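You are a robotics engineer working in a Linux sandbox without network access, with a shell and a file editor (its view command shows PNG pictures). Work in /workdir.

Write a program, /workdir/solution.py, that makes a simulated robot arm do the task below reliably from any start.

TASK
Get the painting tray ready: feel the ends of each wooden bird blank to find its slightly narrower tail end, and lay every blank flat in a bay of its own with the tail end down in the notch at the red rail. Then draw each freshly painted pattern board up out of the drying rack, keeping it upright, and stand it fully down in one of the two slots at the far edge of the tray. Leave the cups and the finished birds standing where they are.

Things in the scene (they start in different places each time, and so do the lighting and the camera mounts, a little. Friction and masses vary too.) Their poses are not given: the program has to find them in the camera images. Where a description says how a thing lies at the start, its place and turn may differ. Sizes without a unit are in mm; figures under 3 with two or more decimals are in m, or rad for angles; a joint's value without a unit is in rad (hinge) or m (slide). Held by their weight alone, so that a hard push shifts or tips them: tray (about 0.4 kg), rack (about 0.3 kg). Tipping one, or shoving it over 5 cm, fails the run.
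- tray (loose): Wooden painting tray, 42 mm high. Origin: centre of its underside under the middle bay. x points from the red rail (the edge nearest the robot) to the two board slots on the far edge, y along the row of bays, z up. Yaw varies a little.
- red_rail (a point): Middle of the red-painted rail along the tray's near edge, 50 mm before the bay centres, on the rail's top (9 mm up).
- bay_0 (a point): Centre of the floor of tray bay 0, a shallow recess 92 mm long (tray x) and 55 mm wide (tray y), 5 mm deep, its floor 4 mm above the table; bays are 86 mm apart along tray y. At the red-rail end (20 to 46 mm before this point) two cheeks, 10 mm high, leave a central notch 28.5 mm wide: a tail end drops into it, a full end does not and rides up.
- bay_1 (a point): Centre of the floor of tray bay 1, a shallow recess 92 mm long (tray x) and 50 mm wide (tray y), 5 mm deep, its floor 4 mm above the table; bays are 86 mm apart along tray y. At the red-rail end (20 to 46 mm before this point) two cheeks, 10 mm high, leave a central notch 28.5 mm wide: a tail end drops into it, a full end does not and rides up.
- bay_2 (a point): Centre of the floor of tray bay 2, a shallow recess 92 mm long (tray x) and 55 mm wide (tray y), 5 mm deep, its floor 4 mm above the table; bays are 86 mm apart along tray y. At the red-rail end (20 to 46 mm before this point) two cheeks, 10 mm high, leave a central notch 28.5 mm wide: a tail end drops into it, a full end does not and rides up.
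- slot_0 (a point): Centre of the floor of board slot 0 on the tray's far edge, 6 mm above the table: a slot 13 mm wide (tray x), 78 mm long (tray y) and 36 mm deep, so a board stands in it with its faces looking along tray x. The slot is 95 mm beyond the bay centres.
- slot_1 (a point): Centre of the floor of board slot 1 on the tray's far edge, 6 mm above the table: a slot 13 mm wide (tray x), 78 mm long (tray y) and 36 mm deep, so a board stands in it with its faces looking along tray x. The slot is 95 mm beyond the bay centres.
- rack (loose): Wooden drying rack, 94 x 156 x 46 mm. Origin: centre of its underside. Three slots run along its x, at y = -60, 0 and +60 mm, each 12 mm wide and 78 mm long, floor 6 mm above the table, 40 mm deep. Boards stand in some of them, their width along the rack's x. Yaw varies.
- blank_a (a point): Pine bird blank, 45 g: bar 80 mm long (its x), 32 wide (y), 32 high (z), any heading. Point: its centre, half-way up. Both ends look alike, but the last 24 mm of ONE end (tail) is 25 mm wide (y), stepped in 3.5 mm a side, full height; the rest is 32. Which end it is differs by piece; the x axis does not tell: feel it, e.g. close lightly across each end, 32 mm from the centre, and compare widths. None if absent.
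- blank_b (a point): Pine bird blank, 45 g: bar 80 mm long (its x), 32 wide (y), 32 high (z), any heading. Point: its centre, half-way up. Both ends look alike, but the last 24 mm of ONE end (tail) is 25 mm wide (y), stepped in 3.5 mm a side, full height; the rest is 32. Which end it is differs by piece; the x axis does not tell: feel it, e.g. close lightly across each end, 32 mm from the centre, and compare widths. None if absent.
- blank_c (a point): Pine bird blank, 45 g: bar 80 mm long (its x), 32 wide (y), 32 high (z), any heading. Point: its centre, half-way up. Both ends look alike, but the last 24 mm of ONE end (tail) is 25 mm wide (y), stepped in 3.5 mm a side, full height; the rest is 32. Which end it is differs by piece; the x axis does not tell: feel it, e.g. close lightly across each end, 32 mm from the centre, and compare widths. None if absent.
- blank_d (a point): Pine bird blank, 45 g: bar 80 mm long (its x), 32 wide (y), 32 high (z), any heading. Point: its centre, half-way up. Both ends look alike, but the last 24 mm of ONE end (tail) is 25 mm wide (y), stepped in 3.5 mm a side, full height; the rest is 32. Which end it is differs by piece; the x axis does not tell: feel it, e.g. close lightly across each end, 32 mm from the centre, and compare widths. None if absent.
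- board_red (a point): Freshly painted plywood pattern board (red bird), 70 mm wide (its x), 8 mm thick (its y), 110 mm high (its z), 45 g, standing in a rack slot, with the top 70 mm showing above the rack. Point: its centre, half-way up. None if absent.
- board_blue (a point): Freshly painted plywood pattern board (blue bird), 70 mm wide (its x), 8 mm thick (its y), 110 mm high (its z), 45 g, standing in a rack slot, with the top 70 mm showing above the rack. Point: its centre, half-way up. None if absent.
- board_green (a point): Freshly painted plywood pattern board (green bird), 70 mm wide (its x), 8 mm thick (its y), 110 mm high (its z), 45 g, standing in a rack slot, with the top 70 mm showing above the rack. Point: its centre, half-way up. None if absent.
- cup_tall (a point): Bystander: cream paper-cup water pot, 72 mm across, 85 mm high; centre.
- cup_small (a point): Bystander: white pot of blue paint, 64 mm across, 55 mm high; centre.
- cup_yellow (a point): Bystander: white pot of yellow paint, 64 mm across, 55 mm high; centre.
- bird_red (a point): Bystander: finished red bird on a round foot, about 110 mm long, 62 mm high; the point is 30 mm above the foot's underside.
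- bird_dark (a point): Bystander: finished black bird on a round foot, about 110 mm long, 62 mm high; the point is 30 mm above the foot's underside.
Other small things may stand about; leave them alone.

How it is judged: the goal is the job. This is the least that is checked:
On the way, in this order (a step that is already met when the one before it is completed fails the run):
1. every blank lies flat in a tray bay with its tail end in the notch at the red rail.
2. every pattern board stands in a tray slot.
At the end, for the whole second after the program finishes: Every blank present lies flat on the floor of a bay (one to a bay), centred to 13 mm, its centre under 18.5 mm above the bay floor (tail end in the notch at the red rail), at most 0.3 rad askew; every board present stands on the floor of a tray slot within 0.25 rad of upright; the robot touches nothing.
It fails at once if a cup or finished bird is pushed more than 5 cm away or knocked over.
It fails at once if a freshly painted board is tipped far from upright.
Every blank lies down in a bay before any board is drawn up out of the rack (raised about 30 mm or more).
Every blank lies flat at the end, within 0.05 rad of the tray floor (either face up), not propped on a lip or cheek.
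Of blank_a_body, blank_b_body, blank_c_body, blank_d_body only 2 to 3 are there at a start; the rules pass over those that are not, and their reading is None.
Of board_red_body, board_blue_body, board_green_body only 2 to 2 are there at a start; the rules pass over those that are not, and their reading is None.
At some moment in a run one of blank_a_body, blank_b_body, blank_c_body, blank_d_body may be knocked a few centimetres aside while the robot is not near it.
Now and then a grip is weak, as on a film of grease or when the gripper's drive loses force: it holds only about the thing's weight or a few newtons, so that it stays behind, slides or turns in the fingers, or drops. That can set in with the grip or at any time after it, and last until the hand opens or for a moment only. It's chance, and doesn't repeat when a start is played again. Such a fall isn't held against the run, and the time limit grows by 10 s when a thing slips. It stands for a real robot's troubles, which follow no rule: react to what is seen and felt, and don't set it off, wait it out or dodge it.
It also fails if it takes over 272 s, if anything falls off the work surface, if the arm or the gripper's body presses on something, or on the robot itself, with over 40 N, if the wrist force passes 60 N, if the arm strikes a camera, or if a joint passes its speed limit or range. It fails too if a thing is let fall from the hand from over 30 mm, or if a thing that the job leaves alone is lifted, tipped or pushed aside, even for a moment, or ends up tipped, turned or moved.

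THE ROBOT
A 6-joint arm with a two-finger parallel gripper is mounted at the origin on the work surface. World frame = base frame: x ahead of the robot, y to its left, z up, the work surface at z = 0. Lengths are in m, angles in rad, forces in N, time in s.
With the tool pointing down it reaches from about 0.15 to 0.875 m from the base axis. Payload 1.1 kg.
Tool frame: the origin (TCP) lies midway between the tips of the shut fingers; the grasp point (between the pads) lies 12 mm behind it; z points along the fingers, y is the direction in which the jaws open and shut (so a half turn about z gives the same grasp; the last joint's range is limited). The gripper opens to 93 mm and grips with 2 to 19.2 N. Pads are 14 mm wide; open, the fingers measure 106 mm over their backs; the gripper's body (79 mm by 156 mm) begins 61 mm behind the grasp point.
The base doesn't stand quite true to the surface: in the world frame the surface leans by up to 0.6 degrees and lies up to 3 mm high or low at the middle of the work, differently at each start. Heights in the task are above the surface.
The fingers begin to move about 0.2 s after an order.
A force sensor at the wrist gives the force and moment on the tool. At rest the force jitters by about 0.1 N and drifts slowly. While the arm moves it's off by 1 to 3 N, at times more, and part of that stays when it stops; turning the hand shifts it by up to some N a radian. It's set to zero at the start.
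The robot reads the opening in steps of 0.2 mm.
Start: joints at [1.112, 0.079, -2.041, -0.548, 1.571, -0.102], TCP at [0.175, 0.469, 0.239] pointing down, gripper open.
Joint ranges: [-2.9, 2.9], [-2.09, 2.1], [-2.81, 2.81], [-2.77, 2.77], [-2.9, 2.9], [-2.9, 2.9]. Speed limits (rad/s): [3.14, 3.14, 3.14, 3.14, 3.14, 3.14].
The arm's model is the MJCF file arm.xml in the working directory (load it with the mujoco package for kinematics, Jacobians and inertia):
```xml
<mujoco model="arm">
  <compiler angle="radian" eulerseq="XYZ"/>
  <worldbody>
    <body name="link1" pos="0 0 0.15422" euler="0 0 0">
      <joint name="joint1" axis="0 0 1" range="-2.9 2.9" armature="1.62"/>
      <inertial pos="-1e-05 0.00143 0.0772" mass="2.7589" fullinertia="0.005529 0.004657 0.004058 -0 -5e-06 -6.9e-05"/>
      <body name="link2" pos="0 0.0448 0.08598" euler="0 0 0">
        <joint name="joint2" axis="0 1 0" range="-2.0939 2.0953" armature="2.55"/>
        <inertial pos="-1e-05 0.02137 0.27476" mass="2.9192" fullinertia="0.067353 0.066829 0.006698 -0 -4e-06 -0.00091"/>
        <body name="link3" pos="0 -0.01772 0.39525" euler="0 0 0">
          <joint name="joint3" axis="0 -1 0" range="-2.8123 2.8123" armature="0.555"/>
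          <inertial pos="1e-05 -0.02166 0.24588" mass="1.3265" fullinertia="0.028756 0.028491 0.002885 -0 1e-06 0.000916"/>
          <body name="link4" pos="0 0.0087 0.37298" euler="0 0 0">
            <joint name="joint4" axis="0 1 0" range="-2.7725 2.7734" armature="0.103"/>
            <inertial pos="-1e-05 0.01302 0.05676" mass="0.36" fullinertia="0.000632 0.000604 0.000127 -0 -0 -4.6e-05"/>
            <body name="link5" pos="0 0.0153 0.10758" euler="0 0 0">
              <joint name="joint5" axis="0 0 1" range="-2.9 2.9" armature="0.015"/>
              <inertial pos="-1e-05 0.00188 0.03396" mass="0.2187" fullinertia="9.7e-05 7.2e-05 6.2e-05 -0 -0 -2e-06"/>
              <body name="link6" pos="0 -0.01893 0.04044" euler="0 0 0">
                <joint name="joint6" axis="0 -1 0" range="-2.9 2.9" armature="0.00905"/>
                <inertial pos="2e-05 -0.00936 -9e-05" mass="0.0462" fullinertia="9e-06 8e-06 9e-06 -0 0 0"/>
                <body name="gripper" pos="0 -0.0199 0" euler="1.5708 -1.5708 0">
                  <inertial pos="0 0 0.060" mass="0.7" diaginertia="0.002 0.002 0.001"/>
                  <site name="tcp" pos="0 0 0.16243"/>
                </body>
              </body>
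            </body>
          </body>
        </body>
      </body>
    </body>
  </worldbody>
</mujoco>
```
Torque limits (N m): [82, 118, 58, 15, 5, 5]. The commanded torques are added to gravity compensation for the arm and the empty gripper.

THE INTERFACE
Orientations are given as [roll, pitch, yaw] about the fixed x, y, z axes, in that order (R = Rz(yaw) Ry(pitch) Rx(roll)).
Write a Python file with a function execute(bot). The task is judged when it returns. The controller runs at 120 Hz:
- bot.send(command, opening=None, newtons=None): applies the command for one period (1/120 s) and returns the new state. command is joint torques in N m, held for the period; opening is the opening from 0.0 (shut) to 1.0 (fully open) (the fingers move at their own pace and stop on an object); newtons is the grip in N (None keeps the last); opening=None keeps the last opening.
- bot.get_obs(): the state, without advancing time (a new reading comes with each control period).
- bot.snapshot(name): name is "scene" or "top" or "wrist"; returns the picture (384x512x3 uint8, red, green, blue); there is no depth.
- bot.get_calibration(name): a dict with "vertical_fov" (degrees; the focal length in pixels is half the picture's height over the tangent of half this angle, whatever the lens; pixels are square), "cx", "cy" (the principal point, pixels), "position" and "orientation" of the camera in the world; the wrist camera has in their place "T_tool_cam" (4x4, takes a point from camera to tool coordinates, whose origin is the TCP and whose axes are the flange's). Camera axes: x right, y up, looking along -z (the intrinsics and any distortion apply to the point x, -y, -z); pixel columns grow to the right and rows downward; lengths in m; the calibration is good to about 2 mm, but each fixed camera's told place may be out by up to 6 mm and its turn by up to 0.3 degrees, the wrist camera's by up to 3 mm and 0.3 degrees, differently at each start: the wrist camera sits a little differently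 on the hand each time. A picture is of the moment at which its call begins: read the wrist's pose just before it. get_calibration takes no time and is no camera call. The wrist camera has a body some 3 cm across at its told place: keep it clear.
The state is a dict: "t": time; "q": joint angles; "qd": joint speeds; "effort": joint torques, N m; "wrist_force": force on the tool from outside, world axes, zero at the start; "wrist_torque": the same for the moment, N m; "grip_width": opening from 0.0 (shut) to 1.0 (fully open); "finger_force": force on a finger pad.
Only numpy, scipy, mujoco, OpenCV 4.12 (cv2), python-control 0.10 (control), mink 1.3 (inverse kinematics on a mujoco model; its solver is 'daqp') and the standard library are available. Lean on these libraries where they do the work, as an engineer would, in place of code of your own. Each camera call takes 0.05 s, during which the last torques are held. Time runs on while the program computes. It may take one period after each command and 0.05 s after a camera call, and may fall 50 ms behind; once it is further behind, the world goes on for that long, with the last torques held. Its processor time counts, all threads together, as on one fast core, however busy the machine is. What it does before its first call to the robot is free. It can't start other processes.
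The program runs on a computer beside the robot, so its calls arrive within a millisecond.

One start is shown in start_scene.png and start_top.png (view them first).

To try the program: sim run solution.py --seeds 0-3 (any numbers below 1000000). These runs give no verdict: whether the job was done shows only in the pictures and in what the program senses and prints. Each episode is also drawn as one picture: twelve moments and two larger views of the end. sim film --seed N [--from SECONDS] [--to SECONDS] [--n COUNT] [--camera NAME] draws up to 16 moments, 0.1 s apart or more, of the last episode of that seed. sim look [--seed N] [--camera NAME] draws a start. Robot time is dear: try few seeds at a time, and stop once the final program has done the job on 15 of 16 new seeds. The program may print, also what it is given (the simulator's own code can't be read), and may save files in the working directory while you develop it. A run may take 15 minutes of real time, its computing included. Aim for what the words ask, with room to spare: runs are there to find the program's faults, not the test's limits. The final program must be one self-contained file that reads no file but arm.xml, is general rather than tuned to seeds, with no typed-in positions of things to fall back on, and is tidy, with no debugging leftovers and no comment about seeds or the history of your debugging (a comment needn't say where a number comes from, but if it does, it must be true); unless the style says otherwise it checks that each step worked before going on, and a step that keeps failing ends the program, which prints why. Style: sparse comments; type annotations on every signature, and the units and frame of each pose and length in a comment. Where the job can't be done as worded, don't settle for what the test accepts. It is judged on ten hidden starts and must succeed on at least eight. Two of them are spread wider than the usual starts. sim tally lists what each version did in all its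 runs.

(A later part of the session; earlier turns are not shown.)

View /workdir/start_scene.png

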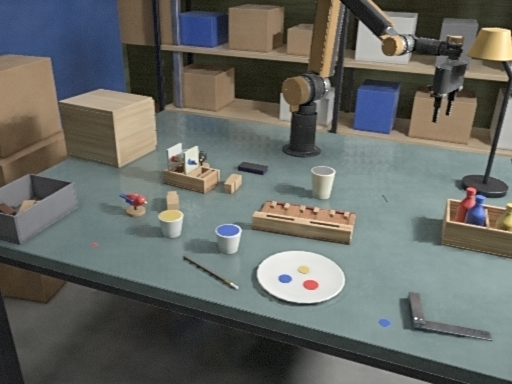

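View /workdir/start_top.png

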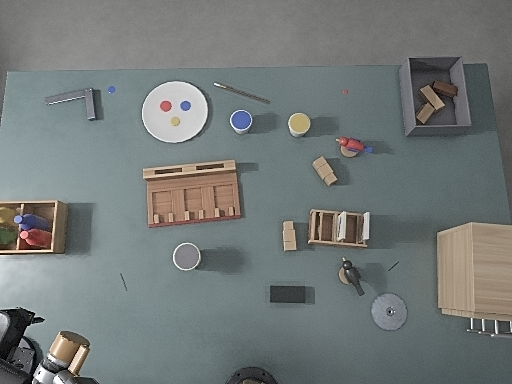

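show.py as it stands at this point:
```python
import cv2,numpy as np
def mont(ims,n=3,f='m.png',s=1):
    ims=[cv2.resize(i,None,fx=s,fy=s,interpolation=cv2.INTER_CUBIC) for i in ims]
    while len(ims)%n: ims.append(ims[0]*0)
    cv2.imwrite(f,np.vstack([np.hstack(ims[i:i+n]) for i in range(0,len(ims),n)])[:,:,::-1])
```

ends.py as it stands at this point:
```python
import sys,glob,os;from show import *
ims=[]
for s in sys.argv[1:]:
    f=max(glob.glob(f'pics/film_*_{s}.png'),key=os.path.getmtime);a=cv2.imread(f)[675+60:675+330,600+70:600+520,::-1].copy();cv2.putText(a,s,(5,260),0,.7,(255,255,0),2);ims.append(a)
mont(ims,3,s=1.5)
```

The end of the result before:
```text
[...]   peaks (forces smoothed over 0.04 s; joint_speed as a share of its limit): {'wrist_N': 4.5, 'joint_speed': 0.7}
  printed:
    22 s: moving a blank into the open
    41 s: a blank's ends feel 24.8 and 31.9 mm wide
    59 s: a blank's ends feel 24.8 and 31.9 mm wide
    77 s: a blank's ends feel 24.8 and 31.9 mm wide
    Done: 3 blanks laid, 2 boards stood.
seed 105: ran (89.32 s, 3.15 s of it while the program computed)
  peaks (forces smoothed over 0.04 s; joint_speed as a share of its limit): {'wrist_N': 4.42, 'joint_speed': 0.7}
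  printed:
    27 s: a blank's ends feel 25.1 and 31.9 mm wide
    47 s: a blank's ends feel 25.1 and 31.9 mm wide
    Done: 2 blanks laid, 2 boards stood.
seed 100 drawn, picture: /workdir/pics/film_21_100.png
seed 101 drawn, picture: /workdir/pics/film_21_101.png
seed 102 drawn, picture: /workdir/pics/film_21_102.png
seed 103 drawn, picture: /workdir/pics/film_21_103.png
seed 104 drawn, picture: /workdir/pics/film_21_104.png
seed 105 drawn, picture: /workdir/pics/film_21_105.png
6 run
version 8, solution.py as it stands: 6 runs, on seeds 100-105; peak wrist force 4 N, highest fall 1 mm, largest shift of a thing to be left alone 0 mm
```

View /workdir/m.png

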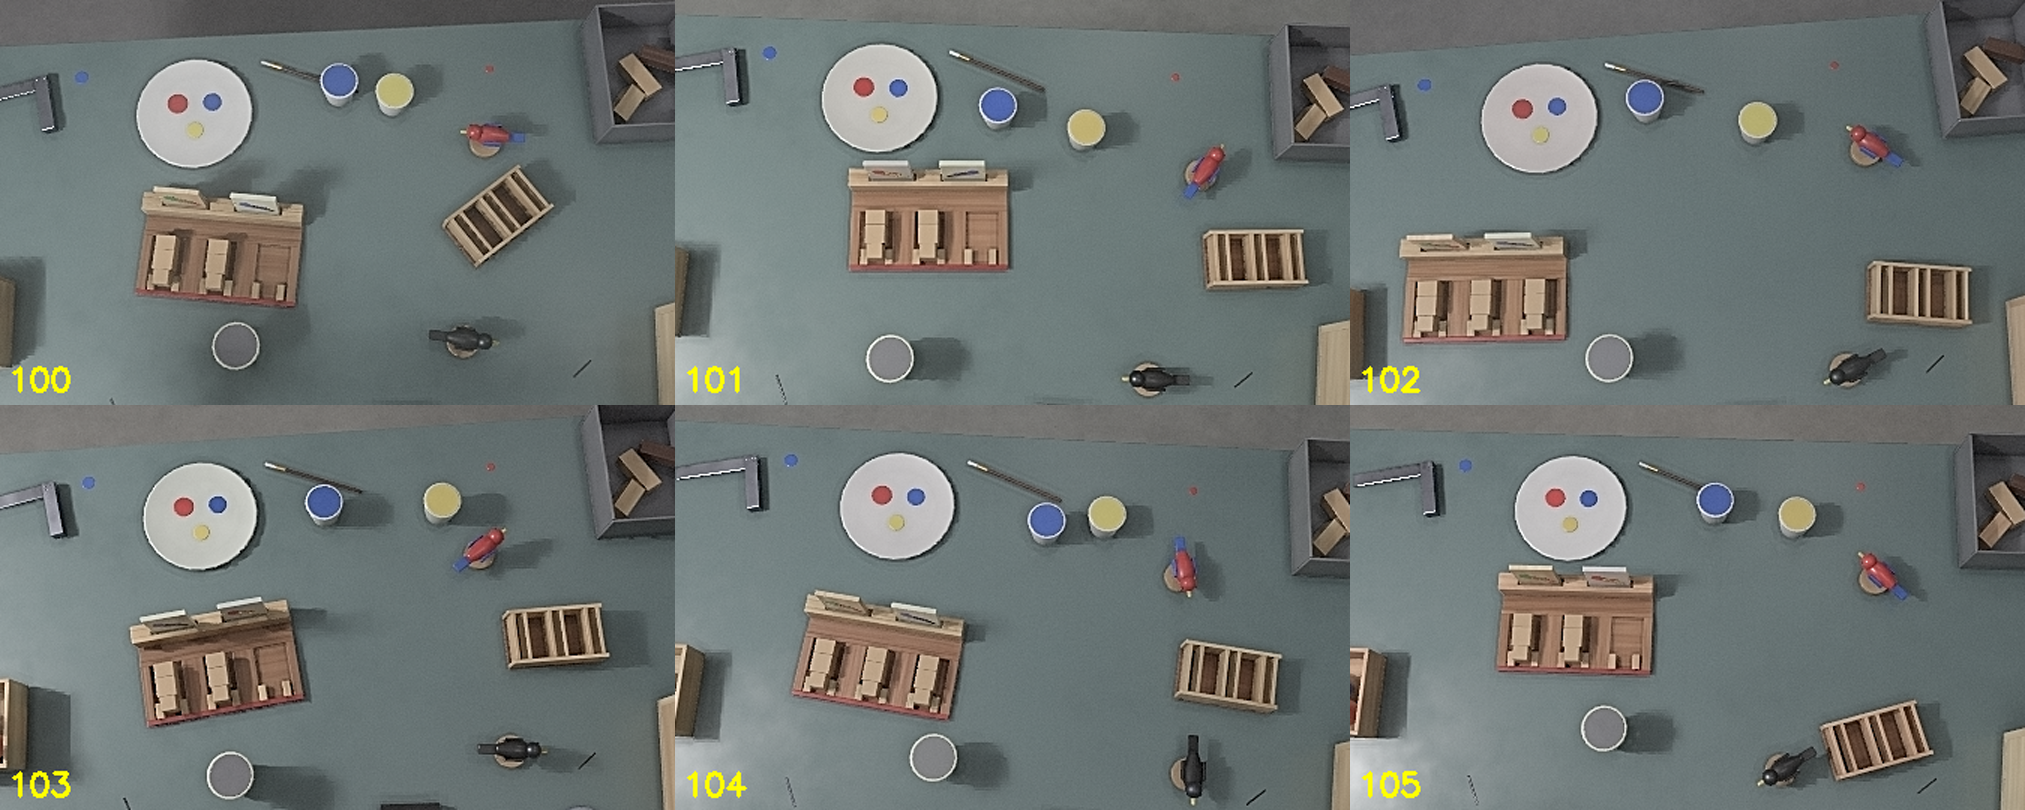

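```bash
cd /workdir; for s in 100 101 102 103 104; do f=$(sim look --seed $s --camera top | awk '{print $2}'); cp $f looks/$s.png; done; python -c "
from show import *
mont([cv2.imread(f'looks/{i}.png')[90:330,150:400,::-1].copy() for i in range(100,105)],3,s=2.6)"; sim film --seed 102 --from 18 --to 58 --n 12 --camera wrist
```

View /workdir/m.png

```text
picture: /workdir/pics/part_0_102.png
```

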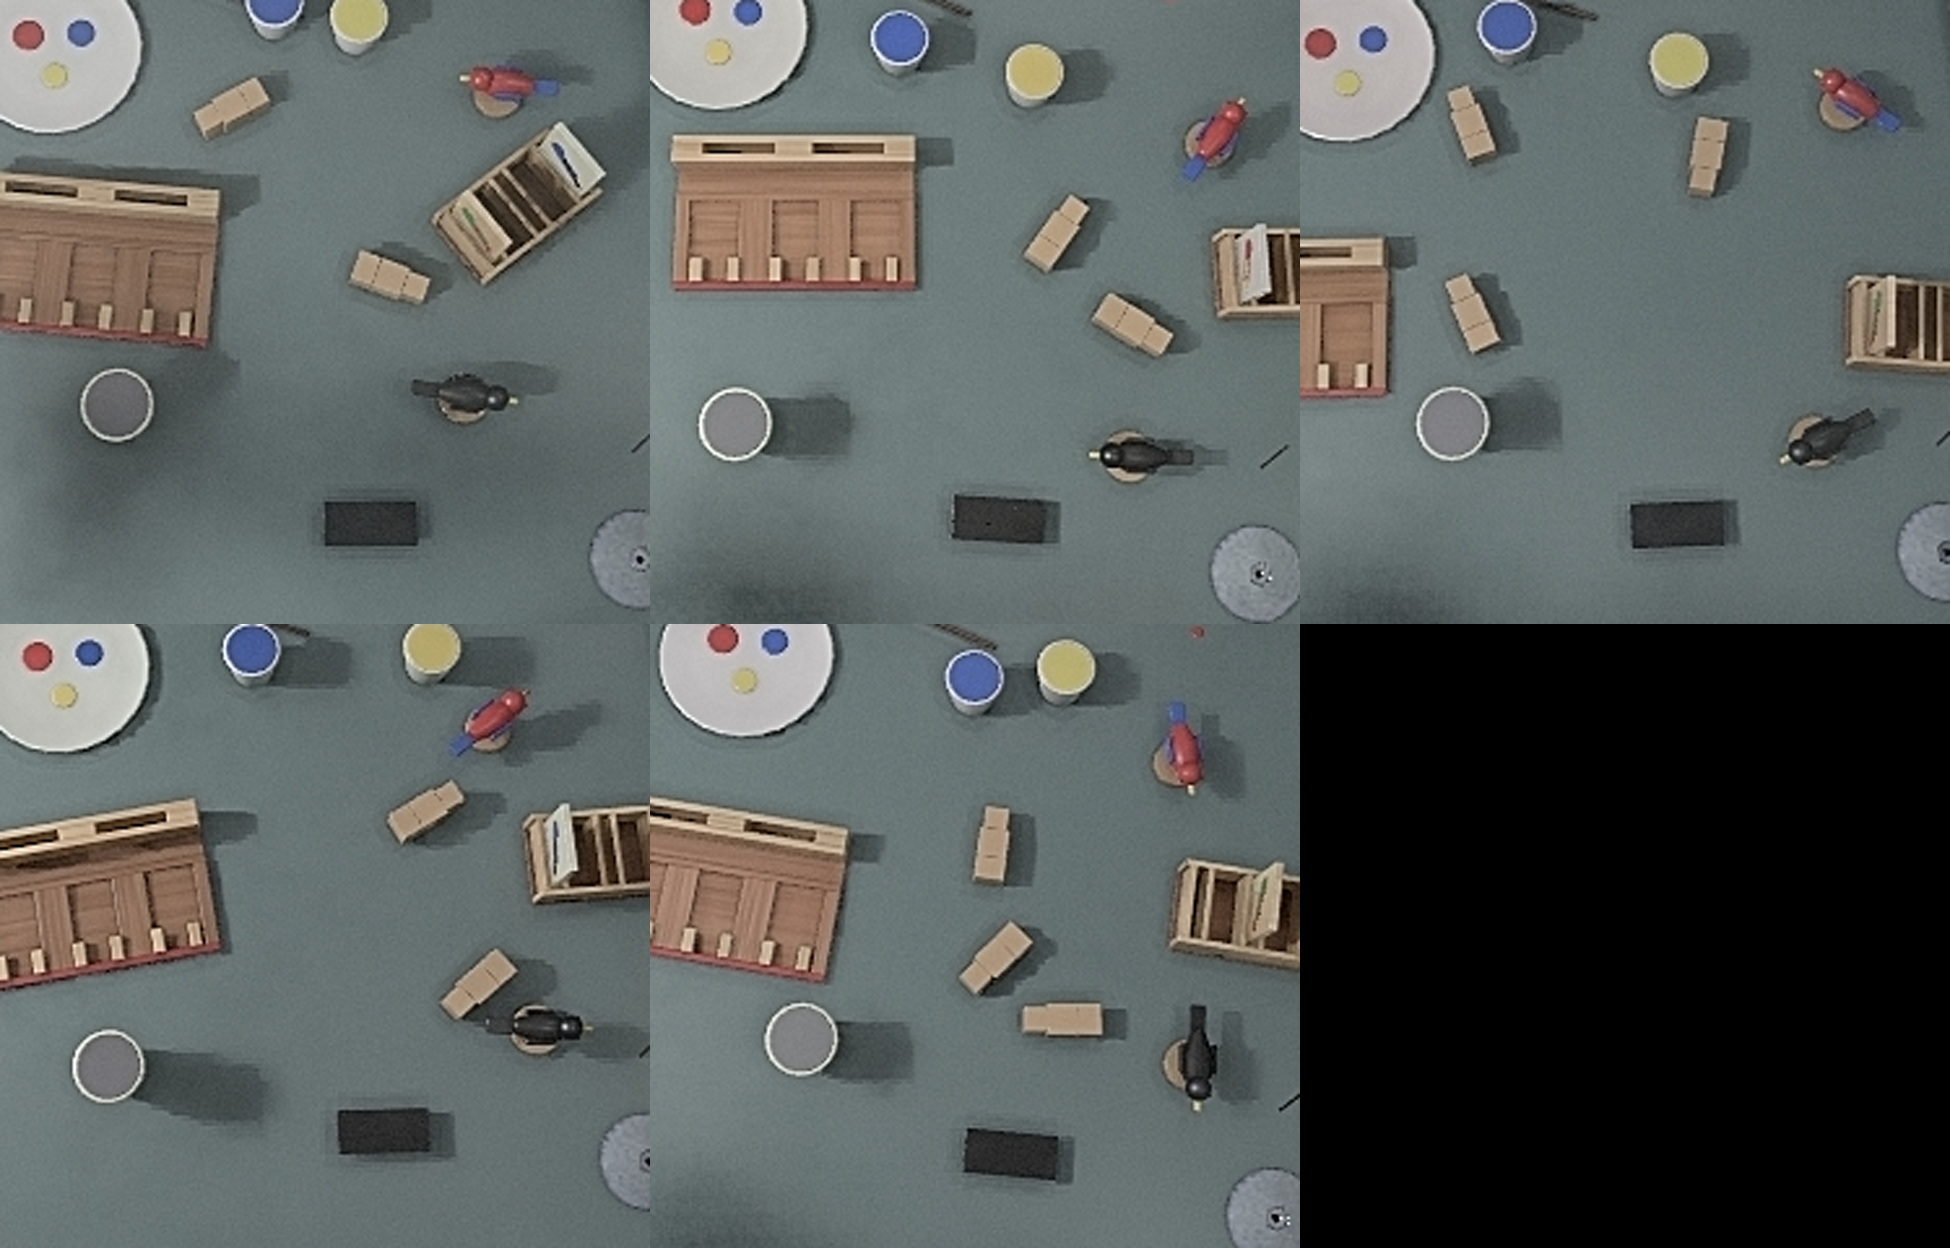

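```bash
cd /workdir; sim run solution.py --seeds 106-110 | grep -v -E 'drawn|printed'; sim tally | tail -1; python ends.py 106 107 108 109 110
```

View /workdir/m.png

```text
seed 106: ran (109.08 s, 4.18 s of it while the program computed)
  peaks (forces smoothed over 0.04 s; joint_speed as a share of its limit): {'wrist_N': 4.37, 'joint_speed': 0.7}
    26 s: a blank's ends feel 24.8 and 31.9 mm wide
    48 s: a blank's ends feel 24.8 and 31.9 mm wide
    67 s: a blank's ends feel 24.8 and 31.9 mm wide
    Done: 3 blanks laid, 2 boards stood.
seed 107: ran (126.22 s, 4.93 s of it while the program computed)
  peaks (forces smoothed over 0.04 s; joint_speed as a share of its limit): {'wrist_N': 4.38, 'joint_speed': 0.7}
    29 s: a blank's ends feel 25.1 and 31.9 mm wide
    48 s: a blank's ends feel 24.8 and 31.9 mm wide
    60 s: moving a blank into the open
    83 s: a blank's ends feel 25.1 and 31.9 mm wide
    Done: 3 blanks laid, 2 boards stood.
seed 108: ran (196.92 s, 7.68 s of it while the program computed)
  peaks (forces smoothed over 0.04 s; joint_speed as a share of its limit): {'wrist_N': 5.15, 'joint_speed': 0.71}
    26 s: a blank's ends feel 24.8 and 31.9 mm wide
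    39 s: moving a blank into the open
    61 s: a blank's ends feel 24.8 and 31.9 mm wide
    63 s: laying a blank: the grip gave way while lifting
    70 s: moving a blank into the open
    74 s: laying a blank: the grip gave way while lifting
    79 s: moving a blank into the open
    99 s: a blank's ends feel 25.1 and 31.9 mm wide
    120 s: a blank's ends feel 24.8 and 31.9 mm wide
    133 s: moving a blank into the open
    155 s: a blank's ends feel 24.8 and 31.9 mm wide
    Done: 3 blanks laid, 2 boards stood.
seed 109: ran (125.85 s, 4.92 s of it while the program computed)
  peaks (forces smoothed over 0.04 s; joint_speed as a share of its limit): {'wrist_N': 4.69, 'joint_speed': 0.71}
    27 s: a blank's ends feel 24.8 and 31.9 mm wide
    48 s: a blank's ends feel 24.8 and 31.9 mm wide
    62 s: moving a blank into the open
    83 s: a blank's ends feel 24.8 and 31.9 mm wide
    Done: 3 blanks laid, 2 boards stood.
seed 110: ran (88.45 s, 3.02 s of it while the program computed)
  peaks (forces smoothed over 0.04 s; joint_speed as a share of its limit): {'wrist_N': 4.14, 'joint_speed': 0.7}
    26 s: a blank's ends feel 24.8 and 31.9 mm wide
    47 s: a blank's ends feel 24.8 and 31.9 mm wide
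    Done: 2 blanks laid, 2 boards stood.
5 run
version 8, solution.py as it stands: 11 runs, on seeds 100-110; peak wrist force 5 N, highest fall 1 mm, largest shift of a thing to be left alone 0 mm
```

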